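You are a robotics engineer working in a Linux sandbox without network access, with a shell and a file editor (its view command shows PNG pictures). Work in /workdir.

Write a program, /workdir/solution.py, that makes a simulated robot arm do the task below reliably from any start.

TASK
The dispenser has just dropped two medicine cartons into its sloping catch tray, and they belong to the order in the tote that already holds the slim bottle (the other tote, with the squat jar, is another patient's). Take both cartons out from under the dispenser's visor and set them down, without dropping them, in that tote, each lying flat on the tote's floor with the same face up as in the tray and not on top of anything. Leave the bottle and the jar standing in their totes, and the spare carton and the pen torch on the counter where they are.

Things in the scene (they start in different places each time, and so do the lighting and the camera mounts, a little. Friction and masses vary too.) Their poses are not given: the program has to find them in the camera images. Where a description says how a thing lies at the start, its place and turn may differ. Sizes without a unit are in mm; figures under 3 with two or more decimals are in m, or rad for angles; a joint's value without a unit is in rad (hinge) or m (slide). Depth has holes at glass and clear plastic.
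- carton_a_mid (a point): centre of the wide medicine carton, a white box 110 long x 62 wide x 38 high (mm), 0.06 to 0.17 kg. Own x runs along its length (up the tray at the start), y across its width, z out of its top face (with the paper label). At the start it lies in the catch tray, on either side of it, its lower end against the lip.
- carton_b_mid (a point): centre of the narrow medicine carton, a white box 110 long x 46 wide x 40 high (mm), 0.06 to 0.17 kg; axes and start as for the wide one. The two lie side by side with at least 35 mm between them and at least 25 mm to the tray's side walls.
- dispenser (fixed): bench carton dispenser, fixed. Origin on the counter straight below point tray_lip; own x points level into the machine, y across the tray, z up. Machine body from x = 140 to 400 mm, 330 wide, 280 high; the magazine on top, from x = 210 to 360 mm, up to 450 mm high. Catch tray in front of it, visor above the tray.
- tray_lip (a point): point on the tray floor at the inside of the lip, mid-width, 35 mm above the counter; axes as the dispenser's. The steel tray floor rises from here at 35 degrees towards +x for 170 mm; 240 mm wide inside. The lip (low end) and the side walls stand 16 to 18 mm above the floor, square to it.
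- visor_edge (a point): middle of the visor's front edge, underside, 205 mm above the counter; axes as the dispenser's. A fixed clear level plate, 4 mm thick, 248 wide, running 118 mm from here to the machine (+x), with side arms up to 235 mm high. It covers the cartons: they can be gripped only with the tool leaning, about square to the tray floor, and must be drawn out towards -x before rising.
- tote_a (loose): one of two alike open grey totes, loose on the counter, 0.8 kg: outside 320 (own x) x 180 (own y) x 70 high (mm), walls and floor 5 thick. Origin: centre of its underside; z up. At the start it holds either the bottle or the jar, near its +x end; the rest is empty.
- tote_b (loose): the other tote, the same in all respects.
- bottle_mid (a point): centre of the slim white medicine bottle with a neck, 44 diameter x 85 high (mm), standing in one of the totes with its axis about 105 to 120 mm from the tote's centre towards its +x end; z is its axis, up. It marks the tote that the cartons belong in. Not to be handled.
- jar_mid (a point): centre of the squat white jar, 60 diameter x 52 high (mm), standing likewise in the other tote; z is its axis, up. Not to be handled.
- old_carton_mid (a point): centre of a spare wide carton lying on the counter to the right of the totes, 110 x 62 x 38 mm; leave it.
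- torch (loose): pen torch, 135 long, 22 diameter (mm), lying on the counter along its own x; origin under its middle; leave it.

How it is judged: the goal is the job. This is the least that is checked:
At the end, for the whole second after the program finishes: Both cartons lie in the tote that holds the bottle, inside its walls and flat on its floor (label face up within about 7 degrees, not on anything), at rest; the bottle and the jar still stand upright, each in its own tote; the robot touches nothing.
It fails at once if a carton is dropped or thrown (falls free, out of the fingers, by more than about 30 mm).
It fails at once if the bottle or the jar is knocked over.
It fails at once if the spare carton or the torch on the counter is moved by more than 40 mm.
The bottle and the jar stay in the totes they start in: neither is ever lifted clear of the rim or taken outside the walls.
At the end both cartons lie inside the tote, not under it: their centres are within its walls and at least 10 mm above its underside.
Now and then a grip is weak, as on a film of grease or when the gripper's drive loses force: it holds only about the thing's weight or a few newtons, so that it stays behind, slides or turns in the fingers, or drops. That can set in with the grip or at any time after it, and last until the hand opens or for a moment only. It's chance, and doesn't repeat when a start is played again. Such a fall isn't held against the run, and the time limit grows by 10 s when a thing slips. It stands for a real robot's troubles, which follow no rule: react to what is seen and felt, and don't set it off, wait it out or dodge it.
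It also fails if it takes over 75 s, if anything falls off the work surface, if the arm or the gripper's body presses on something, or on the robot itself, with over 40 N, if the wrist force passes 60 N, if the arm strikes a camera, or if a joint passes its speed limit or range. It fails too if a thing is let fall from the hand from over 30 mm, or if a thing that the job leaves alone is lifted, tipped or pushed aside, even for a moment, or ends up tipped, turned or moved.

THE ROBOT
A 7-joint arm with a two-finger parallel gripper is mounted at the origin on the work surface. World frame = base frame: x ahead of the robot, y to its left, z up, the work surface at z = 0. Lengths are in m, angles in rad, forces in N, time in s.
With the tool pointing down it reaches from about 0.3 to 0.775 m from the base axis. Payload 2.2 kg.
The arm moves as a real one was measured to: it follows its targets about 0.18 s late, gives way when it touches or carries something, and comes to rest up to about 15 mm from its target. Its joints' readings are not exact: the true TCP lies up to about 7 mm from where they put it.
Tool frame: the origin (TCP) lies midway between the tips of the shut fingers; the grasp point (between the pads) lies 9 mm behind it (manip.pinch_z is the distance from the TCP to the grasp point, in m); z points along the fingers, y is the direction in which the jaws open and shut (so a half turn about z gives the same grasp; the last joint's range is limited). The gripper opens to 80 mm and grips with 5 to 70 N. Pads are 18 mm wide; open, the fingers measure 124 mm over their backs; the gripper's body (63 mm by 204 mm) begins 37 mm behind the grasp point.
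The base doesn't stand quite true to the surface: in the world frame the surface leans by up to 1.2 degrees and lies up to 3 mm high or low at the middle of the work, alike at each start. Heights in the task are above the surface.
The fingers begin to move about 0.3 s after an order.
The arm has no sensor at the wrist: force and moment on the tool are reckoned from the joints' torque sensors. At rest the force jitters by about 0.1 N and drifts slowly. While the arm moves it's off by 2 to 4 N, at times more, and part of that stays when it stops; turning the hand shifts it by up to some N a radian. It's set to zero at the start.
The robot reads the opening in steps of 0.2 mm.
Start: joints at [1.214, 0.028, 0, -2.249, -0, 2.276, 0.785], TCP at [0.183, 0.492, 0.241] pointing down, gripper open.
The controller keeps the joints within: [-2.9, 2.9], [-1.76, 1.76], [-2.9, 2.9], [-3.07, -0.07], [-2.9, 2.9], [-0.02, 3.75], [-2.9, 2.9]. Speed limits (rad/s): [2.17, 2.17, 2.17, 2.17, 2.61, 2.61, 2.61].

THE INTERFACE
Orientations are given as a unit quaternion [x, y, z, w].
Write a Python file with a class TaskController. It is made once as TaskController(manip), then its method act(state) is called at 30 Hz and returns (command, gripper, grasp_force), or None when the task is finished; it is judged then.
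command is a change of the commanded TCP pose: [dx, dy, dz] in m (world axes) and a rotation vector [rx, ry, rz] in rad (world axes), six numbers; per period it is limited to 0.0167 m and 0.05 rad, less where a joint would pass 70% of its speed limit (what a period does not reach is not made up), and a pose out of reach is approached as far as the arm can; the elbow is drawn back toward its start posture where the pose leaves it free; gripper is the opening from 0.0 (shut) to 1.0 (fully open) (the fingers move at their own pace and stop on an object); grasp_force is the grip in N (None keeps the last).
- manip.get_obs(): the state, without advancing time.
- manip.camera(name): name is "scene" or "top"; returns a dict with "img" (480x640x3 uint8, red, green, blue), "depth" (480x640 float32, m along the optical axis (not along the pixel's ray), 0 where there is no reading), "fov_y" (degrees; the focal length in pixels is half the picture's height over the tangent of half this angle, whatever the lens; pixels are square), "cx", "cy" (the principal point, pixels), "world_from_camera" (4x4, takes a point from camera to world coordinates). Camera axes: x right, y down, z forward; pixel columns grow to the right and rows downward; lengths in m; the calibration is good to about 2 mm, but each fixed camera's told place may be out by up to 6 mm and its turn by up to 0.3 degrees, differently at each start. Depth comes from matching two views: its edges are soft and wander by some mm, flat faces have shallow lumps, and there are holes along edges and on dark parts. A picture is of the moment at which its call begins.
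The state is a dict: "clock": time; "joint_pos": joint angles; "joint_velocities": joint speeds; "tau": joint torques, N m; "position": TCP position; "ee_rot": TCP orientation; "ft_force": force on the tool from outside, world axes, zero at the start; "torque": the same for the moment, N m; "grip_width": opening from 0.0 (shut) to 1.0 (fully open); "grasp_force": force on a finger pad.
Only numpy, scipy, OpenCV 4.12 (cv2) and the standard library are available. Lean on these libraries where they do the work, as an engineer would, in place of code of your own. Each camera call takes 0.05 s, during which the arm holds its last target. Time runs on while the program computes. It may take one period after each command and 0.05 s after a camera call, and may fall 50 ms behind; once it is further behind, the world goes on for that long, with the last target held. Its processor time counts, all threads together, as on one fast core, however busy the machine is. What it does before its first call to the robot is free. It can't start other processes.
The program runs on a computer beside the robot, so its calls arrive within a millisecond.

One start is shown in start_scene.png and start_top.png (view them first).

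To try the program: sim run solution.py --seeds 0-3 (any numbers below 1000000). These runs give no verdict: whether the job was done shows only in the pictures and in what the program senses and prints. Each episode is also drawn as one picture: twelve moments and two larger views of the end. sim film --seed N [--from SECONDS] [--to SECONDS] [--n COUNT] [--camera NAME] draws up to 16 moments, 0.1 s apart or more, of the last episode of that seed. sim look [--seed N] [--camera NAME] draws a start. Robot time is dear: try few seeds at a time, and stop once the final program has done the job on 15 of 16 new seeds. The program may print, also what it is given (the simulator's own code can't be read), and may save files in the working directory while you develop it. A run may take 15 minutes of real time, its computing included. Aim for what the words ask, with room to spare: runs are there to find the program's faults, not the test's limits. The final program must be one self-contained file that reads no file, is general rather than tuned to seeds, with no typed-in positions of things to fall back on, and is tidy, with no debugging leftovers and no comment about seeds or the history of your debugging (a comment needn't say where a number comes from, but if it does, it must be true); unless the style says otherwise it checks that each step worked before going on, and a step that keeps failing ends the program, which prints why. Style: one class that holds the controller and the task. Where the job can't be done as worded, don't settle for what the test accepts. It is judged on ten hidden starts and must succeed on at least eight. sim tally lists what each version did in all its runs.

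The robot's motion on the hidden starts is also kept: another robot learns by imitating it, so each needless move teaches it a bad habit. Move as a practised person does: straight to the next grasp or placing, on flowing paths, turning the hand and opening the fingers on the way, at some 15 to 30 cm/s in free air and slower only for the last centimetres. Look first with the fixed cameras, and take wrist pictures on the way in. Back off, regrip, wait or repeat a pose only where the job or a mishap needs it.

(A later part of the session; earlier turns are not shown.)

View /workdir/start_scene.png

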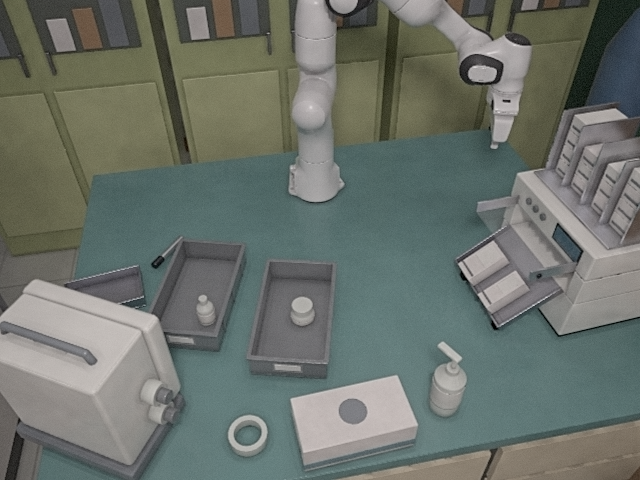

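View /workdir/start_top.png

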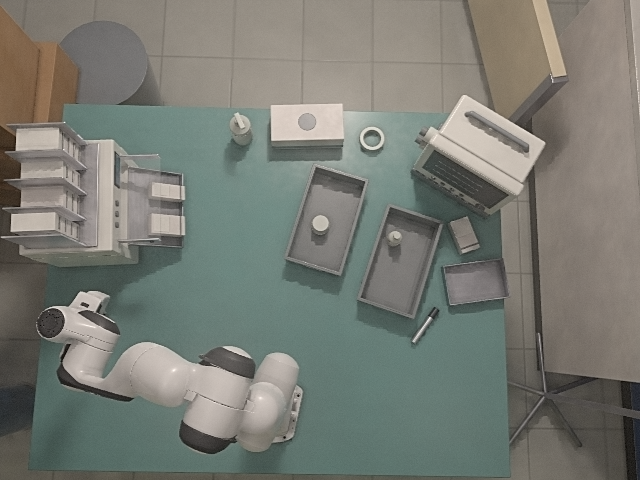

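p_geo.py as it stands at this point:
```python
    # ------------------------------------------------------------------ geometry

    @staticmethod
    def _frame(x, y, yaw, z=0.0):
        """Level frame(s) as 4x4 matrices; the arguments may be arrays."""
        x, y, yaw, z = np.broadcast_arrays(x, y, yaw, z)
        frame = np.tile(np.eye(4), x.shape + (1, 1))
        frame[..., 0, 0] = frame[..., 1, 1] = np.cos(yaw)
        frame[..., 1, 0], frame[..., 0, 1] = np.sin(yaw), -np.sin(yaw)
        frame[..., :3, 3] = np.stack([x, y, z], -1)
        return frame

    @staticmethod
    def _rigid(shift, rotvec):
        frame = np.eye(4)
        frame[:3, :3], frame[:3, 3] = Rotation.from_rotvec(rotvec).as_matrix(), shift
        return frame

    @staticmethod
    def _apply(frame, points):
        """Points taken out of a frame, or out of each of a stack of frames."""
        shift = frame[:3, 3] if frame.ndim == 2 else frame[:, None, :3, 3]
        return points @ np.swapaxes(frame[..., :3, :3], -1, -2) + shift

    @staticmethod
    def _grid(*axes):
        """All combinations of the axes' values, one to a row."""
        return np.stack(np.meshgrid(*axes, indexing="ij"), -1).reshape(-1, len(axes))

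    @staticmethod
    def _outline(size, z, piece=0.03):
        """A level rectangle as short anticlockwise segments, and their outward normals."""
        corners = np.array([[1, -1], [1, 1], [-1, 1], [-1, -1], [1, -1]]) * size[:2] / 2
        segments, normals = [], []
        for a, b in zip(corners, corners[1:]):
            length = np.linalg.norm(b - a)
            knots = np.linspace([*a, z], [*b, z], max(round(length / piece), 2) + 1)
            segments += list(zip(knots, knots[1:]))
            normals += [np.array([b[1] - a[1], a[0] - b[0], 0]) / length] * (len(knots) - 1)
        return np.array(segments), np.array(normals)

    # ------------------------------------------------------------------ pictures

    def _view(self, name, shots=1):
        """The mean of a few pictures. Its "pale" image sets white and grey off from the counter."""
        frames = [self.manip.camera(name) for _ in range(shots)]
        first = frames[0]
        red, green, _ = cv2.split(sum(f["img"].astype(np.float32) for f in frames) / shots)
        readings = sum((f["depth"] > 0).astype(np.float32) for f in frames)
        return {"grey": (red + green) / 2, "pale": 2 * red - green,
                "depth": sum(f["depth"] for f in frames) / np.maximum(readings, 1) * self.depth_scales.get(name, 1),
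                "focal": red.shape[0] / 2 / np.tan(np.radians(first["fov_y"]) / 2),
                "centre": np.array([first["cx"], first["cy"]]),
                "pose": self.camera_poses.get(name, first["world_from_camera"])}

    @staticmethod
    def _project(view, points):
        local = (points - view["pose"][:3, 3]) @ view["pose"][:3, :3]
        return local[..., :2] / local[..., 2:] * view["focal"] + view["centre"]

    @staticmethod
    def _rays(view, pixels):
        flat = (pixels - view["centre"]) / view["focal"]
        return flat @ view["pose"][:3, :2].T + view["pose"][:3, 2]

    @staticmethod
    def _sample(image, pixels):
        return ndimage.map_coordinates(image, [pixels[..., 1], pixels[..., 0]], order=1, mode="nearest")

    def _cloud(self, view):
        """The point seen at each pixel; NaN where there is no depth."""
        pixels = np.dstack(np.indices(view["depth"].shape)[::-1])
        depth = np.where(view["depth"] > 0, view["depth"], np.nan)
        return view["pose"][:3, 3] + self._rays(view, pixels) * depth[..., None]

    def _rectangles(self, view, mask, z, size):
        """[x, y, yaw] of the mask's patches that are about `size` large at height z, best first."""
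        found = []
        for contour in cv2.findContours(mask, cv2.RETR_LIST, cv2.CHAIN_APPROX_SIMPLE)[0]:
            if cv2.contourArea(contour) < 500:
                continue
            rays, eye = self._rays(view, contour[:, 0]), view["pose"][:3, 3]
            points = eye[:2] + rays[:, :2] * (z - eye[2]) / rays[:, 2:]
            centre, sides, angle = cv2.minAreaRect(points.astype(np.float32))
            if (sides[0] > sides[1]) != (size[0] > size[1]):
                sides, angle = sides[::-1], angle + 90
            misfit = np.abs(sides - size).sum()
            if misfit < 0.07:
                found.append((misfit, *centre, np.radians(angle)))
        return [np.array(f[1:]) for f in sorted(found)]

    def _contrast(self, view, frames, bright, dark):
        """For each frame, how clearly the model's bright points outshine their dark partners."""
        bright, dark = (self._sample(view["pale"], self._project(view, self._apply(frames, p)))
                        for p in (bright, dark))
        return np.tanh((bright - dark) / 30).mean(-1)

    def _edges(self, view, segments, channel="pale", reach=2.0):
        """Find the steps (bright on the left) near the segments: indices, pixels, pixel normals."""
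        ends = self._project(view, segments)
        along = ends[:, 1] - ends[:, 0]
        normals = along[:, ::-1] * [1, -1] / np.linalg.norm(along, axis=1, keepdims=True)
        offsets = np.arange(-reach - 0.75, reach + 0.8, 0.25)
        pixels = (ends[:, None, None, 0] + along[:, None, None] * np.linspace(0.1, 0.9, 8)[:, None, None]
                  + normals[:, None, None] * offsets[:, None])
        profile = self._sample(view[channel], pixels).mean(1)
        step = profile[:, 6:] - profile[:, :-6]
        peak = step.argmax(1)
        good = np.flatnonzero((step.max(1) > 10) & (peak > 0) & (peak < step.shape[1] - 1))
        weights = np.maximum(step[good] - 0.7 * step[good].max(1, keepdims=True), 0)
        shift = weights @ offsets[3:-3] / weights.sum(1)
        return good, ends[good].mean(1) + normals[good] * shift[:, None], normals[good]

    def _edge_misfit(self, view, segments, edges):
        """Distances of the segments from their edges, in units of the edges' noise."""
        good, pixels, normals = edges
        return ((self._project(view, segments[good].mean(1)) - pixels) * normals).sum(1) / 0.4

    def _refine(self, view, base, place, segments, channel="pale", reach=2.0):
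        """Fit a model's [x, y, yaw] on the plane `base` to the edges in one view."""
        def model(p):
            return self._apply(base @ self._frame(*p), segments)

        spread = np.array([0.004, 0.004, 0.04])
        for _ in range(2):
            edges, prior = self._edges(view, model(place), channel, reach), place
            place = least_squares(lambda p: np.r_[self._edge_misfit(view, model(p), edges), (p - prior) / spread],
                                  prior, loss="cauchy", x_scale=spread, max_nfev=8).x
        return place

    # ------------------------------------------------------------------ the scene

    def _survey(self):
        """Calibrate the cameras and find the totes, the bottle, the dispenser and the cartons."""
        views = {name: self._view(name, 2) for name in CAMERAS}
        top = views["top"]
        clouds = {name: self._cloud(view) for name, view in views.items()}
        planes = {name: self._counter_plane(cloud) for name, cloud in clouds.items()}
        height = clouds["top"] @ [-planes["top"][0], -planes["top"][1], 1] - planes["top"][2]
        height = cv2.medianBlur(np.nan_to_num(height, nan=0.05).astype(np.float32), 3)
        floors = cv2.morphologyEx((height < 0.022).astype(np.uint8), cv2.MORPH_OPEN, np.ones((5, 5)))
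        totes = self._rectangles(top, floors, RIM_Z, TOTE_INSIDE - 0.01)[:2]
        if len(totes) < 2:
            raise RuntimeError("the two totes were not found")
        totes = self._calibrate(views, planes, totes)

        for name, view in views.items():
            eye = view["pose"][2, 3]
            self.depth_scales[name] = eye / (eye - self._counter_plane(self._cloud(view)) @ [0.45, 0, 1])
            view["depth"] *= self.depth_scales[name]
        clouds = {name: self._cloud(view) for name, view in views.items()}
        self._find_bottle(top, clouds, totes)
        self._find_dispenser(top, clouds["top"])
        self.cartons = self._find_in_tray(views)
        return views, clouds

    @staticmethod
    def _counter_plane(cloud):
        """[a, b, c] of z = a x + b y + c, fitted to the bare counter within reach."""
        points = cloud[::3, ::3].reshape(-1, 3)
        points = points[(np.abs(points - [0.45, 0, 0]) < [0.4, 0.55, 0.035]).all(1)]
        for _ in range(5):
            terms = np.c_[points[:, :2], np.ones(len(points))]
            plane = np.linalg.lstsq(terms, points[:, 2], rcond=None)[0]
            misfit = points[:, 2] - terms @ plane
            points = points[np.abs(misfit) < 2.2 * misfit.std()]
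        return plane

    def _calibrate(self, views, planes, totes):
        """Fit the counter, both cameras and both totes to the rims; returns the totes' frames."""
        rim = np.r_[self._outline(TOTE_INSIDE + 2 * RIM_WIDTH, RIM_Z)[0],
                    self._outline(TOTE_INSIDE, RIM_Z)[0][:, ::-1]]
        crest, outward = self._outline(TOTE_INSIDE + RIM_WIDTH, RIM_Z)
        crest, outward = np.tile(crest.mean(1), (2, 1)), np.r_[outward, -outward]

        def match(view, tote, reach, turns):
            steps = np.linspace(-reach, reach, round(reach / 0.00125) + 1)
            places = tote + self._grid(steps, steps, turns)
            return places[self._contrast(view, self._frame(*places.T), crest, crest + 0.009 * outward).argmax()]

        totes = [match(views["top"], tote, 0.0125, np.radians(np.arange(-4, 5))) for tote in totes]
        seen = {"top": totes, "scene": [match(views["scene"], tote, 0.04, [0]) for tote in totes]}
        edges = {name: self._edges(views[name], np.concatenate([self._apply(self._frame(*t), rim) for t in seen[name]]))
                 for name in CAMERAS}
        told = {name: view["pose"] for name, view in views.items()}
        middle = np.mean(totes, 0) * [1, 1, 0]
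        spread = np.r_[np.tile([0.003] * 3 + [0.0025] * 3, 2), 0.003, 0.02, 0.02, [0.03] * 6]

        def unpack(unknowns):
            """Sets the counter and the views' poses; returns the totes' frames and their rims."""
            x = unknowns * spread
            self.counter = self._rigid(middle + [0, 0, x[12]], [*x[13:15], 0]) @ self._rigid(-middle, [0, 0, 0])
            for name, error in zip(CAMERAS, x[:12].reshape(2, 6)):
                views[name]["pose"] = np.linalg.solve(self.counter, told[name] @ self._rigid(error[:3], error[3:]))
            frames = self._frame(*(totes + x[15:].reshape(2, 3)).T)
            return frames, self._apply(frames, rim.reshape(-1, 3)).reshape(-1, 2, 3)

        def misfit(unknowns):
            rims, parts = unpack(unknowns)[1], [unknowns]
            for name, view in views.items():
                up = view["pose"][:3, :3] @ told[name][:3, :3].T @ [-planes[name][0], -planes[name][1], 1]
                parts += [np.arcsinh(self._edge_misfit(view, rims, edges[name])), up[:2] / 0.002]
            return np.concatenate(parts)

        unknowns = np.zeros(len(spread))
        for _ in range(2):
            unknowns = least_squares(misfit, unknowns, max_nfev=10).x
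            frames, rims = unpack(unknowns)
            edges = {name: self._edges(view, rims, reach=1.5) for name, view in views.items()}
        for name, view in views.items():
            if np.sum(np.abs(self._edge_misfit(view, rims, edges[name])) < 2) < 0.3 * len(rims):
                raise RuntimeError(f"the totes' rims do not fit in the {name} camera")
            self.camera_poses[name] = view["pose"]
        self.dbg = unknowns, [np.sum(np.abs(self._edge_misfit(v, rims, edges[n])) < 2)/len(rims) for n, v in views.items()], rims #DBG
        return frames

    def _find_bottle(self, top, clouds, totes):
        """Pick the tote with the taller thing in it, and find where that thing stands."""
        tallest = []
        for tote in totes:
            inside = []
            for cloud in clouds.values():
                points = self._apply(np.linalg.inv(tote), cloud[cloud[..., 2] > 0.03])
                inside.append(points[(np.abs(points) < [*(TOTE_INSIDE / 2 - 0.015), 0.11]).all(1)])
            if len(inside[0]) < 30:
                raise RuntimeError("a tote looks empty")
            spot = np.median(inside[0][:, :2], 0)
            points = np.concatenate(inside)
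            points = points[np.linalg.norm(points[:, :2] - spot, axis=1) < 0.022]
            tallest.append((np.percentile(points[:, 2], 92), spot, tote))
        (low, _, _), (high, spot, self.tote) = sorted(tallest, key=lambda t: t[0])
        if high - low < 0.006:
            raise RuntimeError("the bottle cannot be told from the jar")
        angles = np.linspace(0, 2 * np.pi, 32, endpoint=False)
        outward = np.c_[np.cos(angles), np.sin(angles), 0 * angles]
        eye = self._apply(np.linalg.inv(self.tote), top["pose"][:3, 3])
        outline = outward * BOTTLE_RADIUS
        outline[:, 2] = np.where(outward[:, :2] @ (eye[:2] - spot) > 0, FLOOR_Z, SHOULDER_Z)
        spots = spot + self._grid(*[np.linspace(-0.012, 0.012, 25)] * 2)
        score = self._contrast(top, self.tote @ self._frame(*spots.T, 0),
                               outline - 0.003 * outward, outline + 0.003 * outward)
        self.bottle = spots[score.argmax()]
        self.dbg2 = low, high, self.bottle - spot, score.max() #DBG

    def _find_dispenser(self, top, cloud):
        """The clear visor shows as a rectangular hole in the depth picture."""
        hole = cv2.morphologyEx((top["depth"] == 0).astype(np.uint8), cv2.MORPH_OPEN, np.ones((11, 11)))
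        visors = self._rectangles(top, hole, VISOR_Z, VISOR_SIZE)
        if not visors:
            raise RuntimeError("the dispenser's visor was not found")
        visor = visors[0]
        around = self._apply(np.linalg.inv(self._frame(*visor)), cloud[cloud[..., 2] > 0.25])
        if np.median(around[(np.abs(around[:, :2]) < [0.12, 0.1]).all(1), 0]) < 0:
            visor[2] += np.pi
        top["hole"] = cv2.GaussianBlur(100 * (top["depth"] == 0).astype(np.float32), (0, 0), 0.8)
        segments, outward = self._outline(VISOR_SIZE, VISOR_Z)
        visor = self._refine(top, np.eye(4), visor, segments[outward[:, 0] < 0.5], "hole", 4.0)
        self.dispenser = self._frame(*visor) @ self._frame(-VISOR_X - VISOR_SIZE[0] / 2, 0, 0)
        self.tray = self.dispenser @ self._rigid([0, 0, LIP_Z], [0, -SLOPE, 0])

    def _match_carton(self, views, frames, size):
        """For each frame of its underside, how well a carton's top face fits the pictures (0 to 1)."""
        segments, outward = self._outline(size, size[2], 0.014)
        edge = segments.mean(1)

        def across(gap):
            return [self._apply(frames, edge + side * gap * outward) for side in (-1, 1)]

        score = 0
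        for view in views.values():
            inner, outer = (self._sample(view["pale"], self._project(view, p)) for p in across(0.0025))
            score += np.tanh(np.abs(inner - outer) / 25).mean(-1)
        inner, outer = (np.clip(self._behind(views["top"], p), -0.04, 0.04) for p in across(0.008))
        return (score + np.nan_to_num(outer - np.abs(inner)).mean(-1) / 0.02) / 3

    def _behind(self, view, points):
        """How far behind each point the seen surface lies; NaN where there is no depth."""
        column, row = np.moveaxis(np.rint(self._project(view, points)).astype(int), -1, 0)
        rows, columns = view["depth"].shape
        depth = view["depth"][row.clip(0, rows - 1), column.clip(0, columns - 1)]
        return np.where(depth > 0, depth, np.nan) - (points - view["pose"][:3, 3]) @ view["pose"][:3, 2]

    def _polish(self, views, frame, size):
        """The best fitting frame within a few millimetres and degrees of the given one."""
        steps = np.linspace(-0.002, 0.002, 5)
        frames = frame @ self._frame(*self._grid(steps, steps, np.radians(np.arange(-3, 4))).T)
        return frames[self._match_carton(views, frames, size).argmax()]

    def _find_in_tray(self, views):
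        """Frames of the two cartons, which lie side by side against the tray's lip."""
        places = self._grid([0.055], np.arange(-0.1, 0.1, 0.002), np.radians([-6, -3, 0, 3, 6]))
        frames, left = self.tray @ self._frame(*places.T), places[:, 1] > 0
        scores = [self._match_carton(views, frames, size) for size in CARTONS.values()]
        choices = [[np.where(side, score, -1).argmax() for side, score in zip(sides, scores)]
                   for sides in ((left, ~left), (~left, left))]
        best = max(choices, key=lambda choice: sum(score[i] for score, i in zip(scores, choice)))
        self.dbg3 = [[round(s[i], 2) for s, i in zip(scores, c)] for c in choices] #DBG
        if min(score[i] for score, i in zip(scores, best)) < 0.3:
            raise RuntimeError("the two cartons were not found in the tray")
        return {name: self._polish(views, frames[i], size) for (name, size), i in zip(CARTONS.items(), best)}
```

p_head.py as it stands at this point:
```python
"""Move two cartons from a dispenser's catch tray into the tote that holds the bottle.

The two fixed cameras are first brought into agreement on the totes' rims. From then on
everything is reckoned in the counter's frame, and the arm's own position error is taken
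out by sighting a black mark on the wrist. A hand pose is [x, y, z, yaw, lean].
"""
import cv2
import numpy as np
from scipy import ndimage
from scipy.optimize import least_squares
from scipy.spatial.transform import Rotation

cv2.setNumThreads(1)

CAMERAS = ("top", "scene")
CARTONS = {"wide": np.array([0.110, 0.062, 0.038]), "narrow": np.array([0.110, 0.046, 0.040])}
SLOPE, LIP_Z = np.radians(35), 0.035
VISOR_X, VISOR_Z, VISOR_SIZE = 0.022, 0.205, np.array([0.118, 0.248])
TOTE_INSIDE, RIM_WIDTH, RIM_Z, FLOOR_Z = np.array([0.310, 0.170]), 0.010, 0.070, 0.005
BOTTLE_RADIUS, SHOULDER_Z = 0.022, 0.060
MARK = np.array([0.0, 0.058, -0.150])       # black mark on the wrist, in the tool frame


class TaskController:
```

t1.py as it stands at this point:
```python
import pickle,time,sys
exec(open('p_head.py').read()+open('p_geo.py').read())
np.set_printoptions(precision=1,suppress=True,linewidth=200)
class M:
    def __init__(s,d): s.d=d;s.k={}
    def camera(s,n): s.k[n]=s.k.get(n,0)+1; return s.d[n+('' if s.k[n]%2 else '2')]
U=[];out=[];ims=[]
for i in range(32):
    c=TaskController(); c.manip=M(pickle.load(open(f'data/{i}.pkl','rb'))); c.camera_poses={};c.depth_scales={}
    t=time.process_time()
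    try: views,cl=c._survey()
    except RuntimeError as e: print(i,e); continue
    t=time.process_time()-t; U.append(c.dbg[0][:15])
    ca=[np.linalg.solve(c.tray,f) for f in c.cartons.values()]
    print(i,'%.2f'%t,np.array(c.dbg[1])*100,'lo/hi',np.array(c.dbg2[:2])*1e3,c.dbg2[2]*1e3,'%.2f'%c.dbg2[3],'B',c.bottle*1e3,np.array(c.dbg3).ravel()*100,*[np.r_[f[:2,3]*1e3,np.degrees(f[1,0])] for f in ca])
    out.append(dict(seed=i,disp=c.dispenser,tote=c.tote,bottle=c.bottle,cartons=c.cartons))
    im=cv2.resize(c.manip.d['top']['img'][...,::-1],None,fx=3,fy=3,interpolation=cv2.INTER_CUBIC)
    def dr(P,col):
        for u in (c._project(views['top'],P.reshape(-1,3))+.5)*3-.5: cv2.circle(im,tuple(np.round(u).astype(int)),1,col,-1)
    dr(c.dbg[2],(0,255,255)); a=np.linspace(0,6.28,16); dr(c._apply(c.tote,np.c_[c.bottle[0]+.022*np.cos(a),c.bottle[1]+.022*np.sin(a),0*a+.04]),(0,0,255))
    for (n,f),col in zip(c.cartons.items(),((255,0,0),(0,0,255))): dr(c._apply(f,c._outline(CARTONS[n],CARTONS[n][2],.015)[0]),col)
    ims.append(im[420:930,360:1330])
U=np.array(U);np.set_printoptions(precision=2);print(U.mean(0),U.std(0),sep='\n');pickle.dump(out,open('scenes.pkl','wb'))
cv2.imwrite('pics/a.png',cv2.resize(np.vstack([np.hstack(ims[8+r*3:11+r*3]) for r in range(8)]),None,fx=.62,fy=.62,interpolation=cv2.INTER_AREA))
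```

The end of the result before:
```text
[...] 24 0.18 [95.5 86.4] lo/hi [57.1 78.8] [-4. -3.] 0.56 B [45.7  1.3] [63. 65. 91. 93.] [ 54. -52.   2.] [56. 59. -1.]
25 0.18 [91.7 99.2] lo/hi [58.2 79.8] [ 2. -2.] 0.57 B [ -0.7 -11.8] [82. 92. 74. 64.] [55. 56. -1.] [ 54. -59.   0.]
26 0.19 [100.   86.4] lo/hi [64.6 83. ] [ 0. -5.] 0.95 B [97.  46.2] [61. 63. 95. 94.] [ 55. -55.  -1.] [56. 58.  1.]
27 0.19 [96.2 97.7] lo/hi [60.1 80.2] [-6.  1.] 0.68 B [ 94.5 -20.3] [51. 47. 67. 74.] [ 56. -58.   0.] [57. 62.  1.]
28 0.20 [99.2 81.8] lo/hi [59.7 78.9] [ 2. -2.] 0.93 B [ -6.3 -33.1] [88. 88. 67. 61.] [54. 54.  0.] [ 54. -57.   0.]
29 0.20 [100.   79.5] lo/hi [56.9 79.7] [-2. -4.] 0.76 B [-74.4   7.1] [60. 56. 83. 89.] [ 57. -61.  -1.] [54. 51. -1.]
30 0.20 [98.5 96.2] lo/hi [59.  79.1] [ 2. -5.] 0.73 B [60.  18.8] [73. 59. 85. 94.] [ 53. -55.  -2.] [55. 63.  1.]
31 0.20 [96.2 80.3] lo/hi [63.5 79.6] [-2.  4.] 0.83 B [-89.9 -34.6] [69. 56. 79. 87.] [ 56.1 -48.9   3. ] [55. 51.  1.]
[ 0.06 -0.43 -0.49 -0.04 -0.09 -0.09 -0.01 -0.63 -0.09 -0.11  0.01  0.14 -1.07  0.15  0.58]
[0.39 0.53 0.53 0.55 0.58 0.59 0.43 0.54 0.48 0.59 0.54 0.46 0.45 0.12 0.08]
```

```bash
cd /workdir; python3 - <<'E'
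s=open('p_geo.py').read()
a=s.index('    def _match_carton');b=s.index('    def _behind')
s=s[:a]+'''    def _edge_score(self, views, frames, size, gap):
        """For each frame of its underside, how clearly a carton's top edges show (0 to 1)."""
        segments, outward = self._outline(size, size[2], 0.014)
        sides = [self._apply(frames, segments.mean(1) + step * outward) for step in (-gap, gap)]
        pairs = ([self._sample(view["pale"], self._project(view, side)) for side in sides] for view in views.values())
        return np.mean([np.tanh(np.abs(inner - outer) / 25).mean(-1) for inner, outer in pairs], 0)

    def _match_carton(self, views, frames, size):
        """Like the edge score, but the top face must also stand out in depth."""
        segments, outward = self._outline(size, size[2], 0.014)
        inner, outer = (self._behind(views["top"], self._apply(frames, segments.mean(1) + step * outward))
                        for step in (-0.008, 0.008))
        relief = np.nan_to_num(outer.clip(-0.04, 0.04) - np.abs(inner).clip(0, 0.04)).mean(-1) / 0.02
        return (2 * self._edge_score(views, frames, size, 0.0025) + relief) / 3

'''+s[b:]
a=s.index('        steps = np.linspace(-0.002, 0.002, 5)');b=s.index('    def _find_in_tray')
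s=s[:a]+'''        steps = np.linspace(-0.003, 0.003, 7)
        places = self._grid(steps, steps, np.radians(np.arange(-4, 5)))
        score = self._edge_score(views, frame @ self._frame(*places.T), size, 0.0012)
        return frame @ self._frame(*np.average(places, 0, np.maximum(score - 0.95 * score.max(), 0)))

'''+s[b:]
open('p_geo.py','w').write(s)
E
OMP_NUM_THREADS=1 python3 t1.py | awk -F'[' '{print $1,$(NF-1),$NF}'
cat > p_mot.py <<'E'
    # ------------------------------------------------------------------ control

    def __init__(self, manip):
        self.manip = manip
        self.camera_poses, self.depth_scales = {}, {}
        self.counter = np.eye(4)                    # world from counter
        self.offset = np.zeros(3)                   # seen minus reported hand position
        self.offset_variance = 0.006 ** 2 * np.eye(3)
        self.sighted_at = None
        self.opening = MAX_OPENING
        self.grip_force = GRIP_FORCE
        self.state = None
        self.target = None                          # the hand pose now asked for
        self.history = []                           # recent (clock, position, rotation) asked for
        self.error = np.zeros(6)
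        self.owed = np.zeros(6)                     # motion not yet sent, for the limit per period
        self.program = self._task()

    def act(self, state):
        self.state = state
        try:
            command = next(self.program)
        except StopIteration:
            return None
        except RuntimeError as trouble:
            print(f"Stopped at {state['clock']:.1f} s: {trouble}.")
            return None
        return command, self.opening / MAX_OPENING, self.grip_force

    @staticmethod
    def _rotation(pose):
        return Rotation.from_euler("ZYX", [pose[3], -pose[4], np.pi + pose[5]])

    def _pose(self, frame, point=(0, 0, 0), near_yaw=0.0):
        """The hand pose at a point of a frame, pointing down its z with the jaws along its y."""
        yaw, pitch, roll = Rotation.from_matrix(frame[:3, :3]).as_euler("ZYX")
        return np.r_[self._apply(frame, np.array(point)), near_yaw + self._wrap(yaw - near_yaw), -pitch, roll]

    @staticmethod
    def _wrap(angle):
        return (angle + np.pi) % (2 * np.pi) - np.pi

    def _hand(self, state=None):
        """The tool's frame as it really stands."""
        state = state or self.state
        frame = np.linalg.solve(self.counter, self._rigid(state["position"], Rotation.from_quat(state["ee_rot"]).as_rotvec()))
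        frame[:3, 3] += self.offset
        return frame

    def _command(self, pose, correct=True):
        """This period's step towards `pose`, with a PI correction for the joints' friction."""
        self.target, now = pose, self.state["clock"]
        position = self._apply(self.counter, pose[:3] - self.offset)
        rotation = Rotation.from_matrix(self.counter[:3, :3]) * self._rotation(pose)
        measured = Rotation.from_quat(self.state["ee_rot"])
        if not self.history:
            self.history = [(now - PERIOD, self.state["position"], measured)]
        _, last_position, last_rotation = self.history[-1]
        self.owed += np.r_[position - last_position, (rotation * last_rotation.inv()).as_rotvec()]
        self.history = self.history[-14:] + [(now, position, rotation)]

        clocks, positions, rotations = zip(*self.history)
        errors = np.c_[np.array(positions) - self.state["position"],
                       (Rotation.concatenate(rotations) * measured.inv()).as_rotvec()]
        error = errors[(np.searchsorted(clocks, now - LAGS, "right") - 1).clip(0)].mean(0)
        if correct:
            self.owed += P_GAIN * (error - self.error) + I_GAIN * PERIOD * error
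        self.error = error
        step = self.owed / max(1, np.linalg.norm(self.owed[:3]) / 0.016, np.linalg.norm(self.owed[3:]) / 0.048)
        self.owed = self.owed - step
        return step

    def _hold(self, seconds, until=lambda: False, correct=False):
        end = self.state["clock"] + seconds
        while self.state["clock"] < end and not until():
            yield self._command(self.target, correct)

    def _follow(self, legs, watch=lambda progress: None):
        """Run through (pose, speed) legs with rounded corners. `watch` is told how many legs are
        done, and may end the move by returning a reason, which is passed on."""
        poses = np.array([self.target] + [pose for pose, _ in legs])
        moves = np.diff(poses, axis=0)
        durations = np.maximum.reduce([np.linalg.norm(moves[:, :3], axis=1) / [speed for _, speed in legs],
                                       np.linalg.norm(moves[:, 3:], axis=1) / TURN_SPEED, [PERIOD] * len(legs)])
        knots = np.r_[0, np.cumsum(durations)]
        blend = np.array([-0.5, -0.375, -0.25, -0.125, 0, 0.125, 0.25, 0.375, 0.5]) * BLEND_TIME
        time, clock = -BLEND_TIME / 2, self.state["clock"] - PERIOD
        while time < knots[-1] + BLEND_TIME / 2:
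            pace = np.clip(2 - np.linalg.norm(self.error[:3]) / 0.02, 0.2, 1)
            time += pace * min(self.state["clock"] - clock, 2 * PERIOD)
            clock = self.state["clock"]
            reason = watch(np.interp(time - LAGS.mean(), knots, range(len(knots))))
            if reason:
                return reason
            yield self._command(np.array([np.interp(time + blend, knots, axis).mean() for axis in poses.T]))
        return None

    def _sight_hand(self, name):
        """Correct the hand's position from where one camera sees the mark on the wrist."""
        hand = self._hand(self.manip.get_obs())
        mark = self._apply(hand, MARK)
        line = self.camera_poses[name][:3, 3] - mark
        if line @ hand[:3, 1] < 0.05 * np.linalg.norm(line):
            return False
        view = self._view(name)
        if self.sighted_at is not None:
            self.offset_variance += np.eye(3) * (0.005 * np.linalg.norm(mark - self.sighted_at) + 0.0002) ** 2
        self.sighted_at = mark
        expected = self._project(view, mark)
        corner = np.rint(expected).astype(int) - 20
        patch = cv2.getRectSubPix(view["grey"], (41, 41), tuple(corner + 20.0))
        darkness = 1 - patch / cv2.morphologyEx(cv2.GaussianBlur(patch, (0, 0), 0.7), cv2.MORPH_CLOSE, np.ones((7, 7))).clip(1)
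        count, labels, stats, _ = cv2.connectedComponentsWithStats((darkness > 0.4).astype(np.uint8))
        misses = [corner - expected + ndimage.center_of_mass(
                      (darkness - 0.2).clip(0) * ndimage.binary_dilation(labels == k))[::-1]
                  for k in range(1, count) if 8 < stats[k, cv2.CC_STAT_AREA] < 60]
        slope = (self._project(view, mark + 0.001 * np.eye(3)) - expected).T / 0.001
        weight = np.linalg.inv(slope @ self.offset_variance @ slope.T + 0.25 ** 2 * np.eye(2))
        miss = min(misses, key=lambda m: m @ weight @ m, default=None)
        print('sight', name, round(self.state['clock'], 2), miss, None if miss is None else round(miss @ weight @ miss, 1), self.offset * 1e3) #DBG
        if miss is None or miss @ weight @ miss > 20:
            return False
        gain = self.offset_variance @ slope.T @ weight
        self.offset = self.offset + gain @ miss
        self.offset_variance -= gain @ slope @ self.offset_variance
        return True

    # ------------------------------------------------------------------ where the cartons go

    def _map_obstacles(self, cloud, totes):
        """Plan views of what the gripper's body, and the wrist above it, could strike."""
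        points = cloud[::2, ::2].reshape(-1, 3)
        points = points[points[:, 2] > RIM_Z - 0.005]
        for tote in totes:
            points = points[(np.abs(self._apply(np.linalg.inv(tote), points)[:, :2]) > TOTE_INSIDE / 2 + 0.03).any(1)]
        visor = self._outline(VISOR_SIZE, VISOR_Z, 0.01)[0][:, 0] + [VISOR_X + VISOR_SIZE[0] / 2, 0, 0]
        points = np.r_[points, self._apply(self.dispenser, visor)]
        self.obstacles = [cKDTree(points[points[:, 2] > z, :2]) for z in (0, 0.18)]

    @staticmethod
    def _gap(a, half_a, b, half_b):
        """The gap between rectangles at [x, y, yaw] a and b (broadcast); negative if they overlap."""
        dx, dy, turn = np.moveaxis(b - a, -1, 0)
        cos, sin = np.abs(np.cos(turn)), np.abs(np.sin(turn))
        gaps = []
        for yaw, own, other in ((a[..., 2], half_a, half_b), (b[..., 2], half_b, half_a)):
            along = np.abs(dx * np.cos(yaw) + dy * np.sin(yaw)) - own[0] - other[0] * cos - other[1] * sin
            across = np.abs(dy * np.cos(yaw) - dx * np.sin(yaw)) - own[1] - other[0] * sin - other[1] * cos
            gaps.append(np.where((along > 0) & (across > 0), np.hypot(along, across), np.maximum(along, across)))
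        return np.maximum(*gaps)

    def _spots(self, name, yaw):
        """Places [x, y, yaw] in the tote for a carton picked up at `yaw`, the room that each leaves
        to walls, bottle and surroundings, and its cost."""
        size = CARTONS[name]
        spots = self._grid(np.linspace(-0.11, 0.11, 45), np.linspace(-0.04, 0.04, 17), np.radians(np.arange(0, 180, 10)))
        carton, fingers = size[:2] / 2, np.array([FINGER_HALF, size[1] / 2 + RELEASE_GAP + FINGER_THICKNESS])
        cos, sin = np.abs(np.cos(spots[:, 2])), np.abs(np.sin(spots[:, 2]))
        rooms = [self._gap(spots, half, np.r_[self.bottle, 0], (0, 0)) - radius
                 for half, radius in ((carton, BOTTLE_RADIUS), (fingers, BOTTLE_RADIUS), (BODY_HALF, NECK_RADIUS))]
        for half in (carton, fingers):
            rooms.append(TOTE_INSIDE[0] / 2 - np.abs(spots[:, 0]) - half[0] * cos - half[1] * sin)
            rooms.append(TOTE_INSIDE[1] / 2 - np.abs(spots[:, 1]) - half[0] * sin - half[1] * cos)
        room = np.min(rooms, 0)
        spots, room = spots[room > 0], room[room > 0]

        frames = self.tote @ self._frame(*spots.T)
        centres, jaws = frames[:, :2, 3], frames[:, :2, 1]
        reach = np.linalg.norm(centres, axis=1)
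        ahead = centres / reach[:, None]
        left = ahead[:, ::-1] * [-1, 1]
        rooms = [room, MAX_REACH - reach]
        for level, points, radius in ((0, centres + 0.08 * jaws, 0.04), (0, centres - 0.08 * jaws, 0.04), (0, centres, 0.05),
                                      (1, centres - 0.09 * ahead + 0.08 * left, 0.06), (1, centres - 0.09 * ahead, 0.07)):
            rooms.append(self.obstacles[level].query(points, distance_upper_bound=0.1)[0] - radius)
        turn = np.abs(self._nearest_yaw(frames, yaw) - yaw)
        return spots, np.min(rooms, 0), 0.001 * turn + 0.002 * np.abs(np.sin(2 * spots[:, 2]))

    def _nearest_yaw(self, frames, yaw):
        """Of the two hand yaws that fit each level frame, the nearer to `yaw` that the last joint allows."""
        options = yaw + self._wrap(np.arctan2(frames[..., 1, 0], frames[..., 0, 0])[..., None] - yaw + [0, np.pi])
        last_joint = np.pi / 4 + np.arctan2(frames[..., 1, 3], frames[..., 0, 3])[..., None] - options
        choice = (np.abs(options - yaw) + 10 * (np.abs(last_joint) > 2.5)).argmin(-1)
        return np.take_along_axis(options, choice[..., None], -1)[..., 0]

    def _room_beside(self, spots, name, other_spots, other):
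        """The room between a carton with the fingers on it and one that already lies in the tote."""
        size, lying = CARTONS[name], CARTONS[other][:2] / 2
        tips = FINGER_HALF, size[1] / 2 + RELEASE_GAP + TIP_THICKNESS
        return np.minimum(self._gap(spots, size[:2] / 2, other_spots, lying), self._gap(spots, tips, other_spots, lying))

    def _choose_spot(self, name, yaw):
        """The roomiest place for this carton, given the other one lying there or still to come."""
        other = next(n for n in CARTONS if n != name)
        spots, room, cost = self._spots(name, yaw)
        if other in self.placed:
            room = np.minimum(room, self._room_beside(spots, name, self.placed[other], other))
        elif len(spots):
            later, later_room, later_cost = self._spots(other, yaw)
            first, second = (np.argsort(c - r.clip(max=AMPLE_ROOM))[:1200:3] for r, c in ((room, cost), (later_room, later_cost)))
            spots, room, cost = spots[first], room[first], cost[first]
            rooms = np.minimum(later_room[second], self._room_beside(later[second], other, spots[:, None], name))
            room = np.minimum(room, (rooms.clip(max=AMPLE_ROOM) - later_cost[second]).max(1, initial=-1))
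        if room.max(initial=-1) < 0.002:
            raise RuntimeError(f"there is no room in the tote for the {name} carton")
        best = (room.clip(max=AMPLE_ROOM) - cost).argmax()
        self.dbg4 = room[best] #DBG
        return spots[best]

E
python3 - <<'E'
s=open('/workdir/p_head.py').read()
s=s.replace('from scipy.spatial.transform','from scipy.spatial import cKDTree\nfrom scipy.spatial.transform')
s=s.replace('BOTTLE_RADIUS, SHOULDER_Z = 0.022, 0.060','BOTTLE_RADIUS, NECK_RADIUS, SHOULDER_Z = 0.022, 0.018, 0.060')
s=s.replace('\n\nclass','''MAX_OPENING, GRIP_FORCE, MAX_REACH = 0.080, 40.0, 0.76
BODY_HALF, FINGER_HALF, FINGER_THICKNESS, TIP_THICKNESS = np.array([0.032, 0.102]), 0.011, 0.022, 0.015
RELEASE_GAP, AMPLE_ROOM = 0.005, 0.022

PERIOD = 1 / 30
LAGS = np.linspace(0.09, 0.29, 7)           # the arm follows the mean of its targets of these ages
P_GAIN, I_GAIN = 0.4, 3.0
TURN_SPEED, BLEND_TIME = 1.0, 0.35


class''')
open('/workdir/p_head.py','w').write(s)
s=open('/workdir/p_geo.py').read()
s=s.replace("        self.cartons = self._find_in_tray(views)\n","        self._map_obstacles(clouds[\"top\"], totes)\n        self.cartons = self._find_in_tray(views)\n")
open('/workdir/p_geo.py','w').write(s)
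E
cat > t3.py <<'E'
import pickle,time,sys
exec(open('p_head.py').read()+open('p_mot.py').read()+open('p_geo.py').read()+"    def _task(self): yield\n")
np.set_printoptions(precision=1,suppress=True,linewidth=200)
class M:
    def __init__(s,d): s.d=d;s.k={}
    def camera(s,n): s.k[n]=s.k.get(n,0)+1; return s.d[n+('' if s.k[n]%2 else '2')]
ims=[]
def plan(c,draw):
    order=sorted(CARTONS,key=lambda n:-np.linalg.solve(c.tray,c.cartons[n])[1,3]); yaw=c._pose(c.tray)[3]; c.placed={}; r=[]
    im=np.full((240,380,3),255,np.uint8)
    def rect(p,h,col): cv2.polylines(im,[(c._apply(c._frame(*p),np.array([[1,1,0],[1,-1,0],[-1,-1,0],[-1,1,0]])*[*h,0])[:,:2]*1e3+[190,120]).astype(np.int32)],True,col)
    rect([0,0,0],TOTE_INSIDE/2,0); cv2.circle(im,tuple((c.bottle*1e3+[190,120]).astype(int)),22,(0,0,255))
    for n in order:
        try: p=c._choose_spot(n,yaw)
        except RuntimeError: r.append(-99);break
        c.placed[n]=p; r.append(c.dbg4*1e3); rect(p,CARTONS[n][:2]/2,(255,0,0)); rect(p,BODY_HALF,(180,180,180)); rect(p,(.011,CARTONS[n][1]/2+.027),(0,160,0))
    if draw: cv2.putText(im,str(np.array(r)),(5,20),0,.6,0); ims.append(im)
    return min(r)
for i in range(32):
    c=TaskController(M(pickle.load(open(f'data/{i}.pkl','rb')))); c._survey(); t=time.time(); r=plan(c,1); print(i,round(r,1),round(time.time()-t,2),end=' | ')
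cv2.imwrite('pics/a.png',np.vstack([np.hstack(ims[r*4:r*4+4]) for r in range(8)]))
print()
for y in (0,.01,.02,.03,.04,.05):
    r=[]
    for x in (0,.02,.04,.06,.08,.1,.12): c.bottle=np.array([x,y]); r.append(plan(c,0))
    print(y,np.array(r))
E
OMP_NUM_THREADS=1 python3 t3.py
```

View /workdir/pics/a.png

```text
0 0.26   54.8 -54.6  -0.4]  55.3 62.3 -0.2]
1 0.21  55.5 57.8 -0.1]   55.6 -53.8  -0.1]
2 0.20  53.8 62.5 -0.7]   53.4 -56.6  -0.6]
3 0.18  55.1 58.5 -0.3]   55.2 -50.6   0.1]
4 0.20   55.7 -49.4  -0.5]  55.3 57.8  0. ]
5 0.21  54.1 54.8  0.9]   53.5 -62.3  -0.6]
6 0.20  54.9 60.2 -0.1]   55.  -52.4  -0.4]
7 0.21   55.1 -52.2  -0.8]  55.5 61.9  0.1]
8 0.20   54.5 -61.4   0.3]  54.9 54.9  0.2]
9 0.21   53.6 -60.   -0.4]  53.3 63.7  0.6]
10 0.22   54.8 -56.2  -0.3]  54.  52.5  0.2]
11 0.22   55.2 -49.5   0.5]  55.4 62.9  0. ]
12 0.21   54.1 -49.   -0.1]  54.1 55.4  0. ]
13 0.20  55.6 63.5  0.1]   54.8 -49.8  -0.8]
14 0.22  53.8 57.7  0.5]   53.8 -56.2  -0.2]
15 0.19   54.4 -52.6  -0.2]  54.2 56.5  0. ]
16 0.19   55.2 -62.9   0. ]  55.3 51.1  1.1]
17 0.20   55.3 -51.3  -0.1]  55.9 57.9 -0. ]
18 0.19  55.  57.  -0.1]   55.4 -56.7  -0.1]
19 0.21   54.4 -58.4  -0.7]  54.6 59.8 -0.2]
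20 0.21  54.4 50.3  0.1]   54.  -53.9  -0.2]
21 0.19  55.8 66.4  0.1]   55.5 -46.9   0.2]
22 0.19  55.4 65.4 -0.2]   55.2 -60.1  -0.3]
23 0.21  55.4 65.9  0.1]   55.2 -48.8   0.3]
24 0.21   54.3 -51.5   0.1]  55.1 59.3 -0.3]
25 0.19  54.5 54.8  0.1]   54.1 -59.3  -0.2]
26 0.19   54.6 -55.1  -0.1]  54.5 57.6  0.5]
27 0.19   53.9 -57.7   0.7]  55.4 61.8 -0.6]
28 0.18  55.  53.9  0.1]   54.2 -56.4  -0.3]
29 0.23   54.5 -61.8  -0.2]  54.6 50.6  0.1]
30 0.19   54.8 -56.1  -0.1]  54.8 63.3 -0.1]
31 0.19   55.  -47.7   0.9]  55.1 52.3  0.2]
   0.06 -0.43 -0.49 -0.04 -0.09 -0.09 -0.01 -0.63 -0.09 -0.11  0.01  0.14 -1.07  0.15  0.58]
  0.39 0.53 0.53 0.55 0.58 0.59 0.43 0.54 0.48 0.59 0.54 0.46 0.45 0.12 0.08]
0 11.9 0.07 | 1 10.0 0.05 | 2 -99 0.05 | 3 -99 0.07 | 4 20.0 0.11 | 5 -99 0.04 | 6 -99 0.05 | 7 3.9 0.05 | 8 -99 0.05 | 9 21.3 0.07 | 10 11.8 0.07 | 11 -99 0.04 | 12 -99 0.05 | 13 2.8 0.07 | 14 5.2 0.08 | 15 -99 0.04 | 16 8.8 0.05 | 17 -99 0.04 | 18 -99 0.04 | 19 -99 0.04 | 20 -99 0.04 | 21 8.8 0.09 | 22 -99 0.06 | 23 12.1 0.04 | 24 -99 0.05 | 25 10.9 0.05 | 26 15.5 0.08 | 27 10.8 0.08 | 28 13.9 0.05 | 29 -99 0.07 | 30 -99 0.04 | 31 11.2 0.05 | 
0 [  9.    5.9 -99.  -99.  -99.   12.   21. ]
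0.01 [  9.    6.2 -99.  -99.  -99.   12.   20. ]
0.02 [  9.    6.8 -99.  -99.    3.5  11.   19.5]
0.03 [ 10.2  10.  -99.  -99.    6.   13.8  20. ]
0.04 [12.5 15.   3.3  3.3  6.  16.8 21. ]
0.05 [15.  15.  10.   9.4 14.4 16.7 21. ]
```

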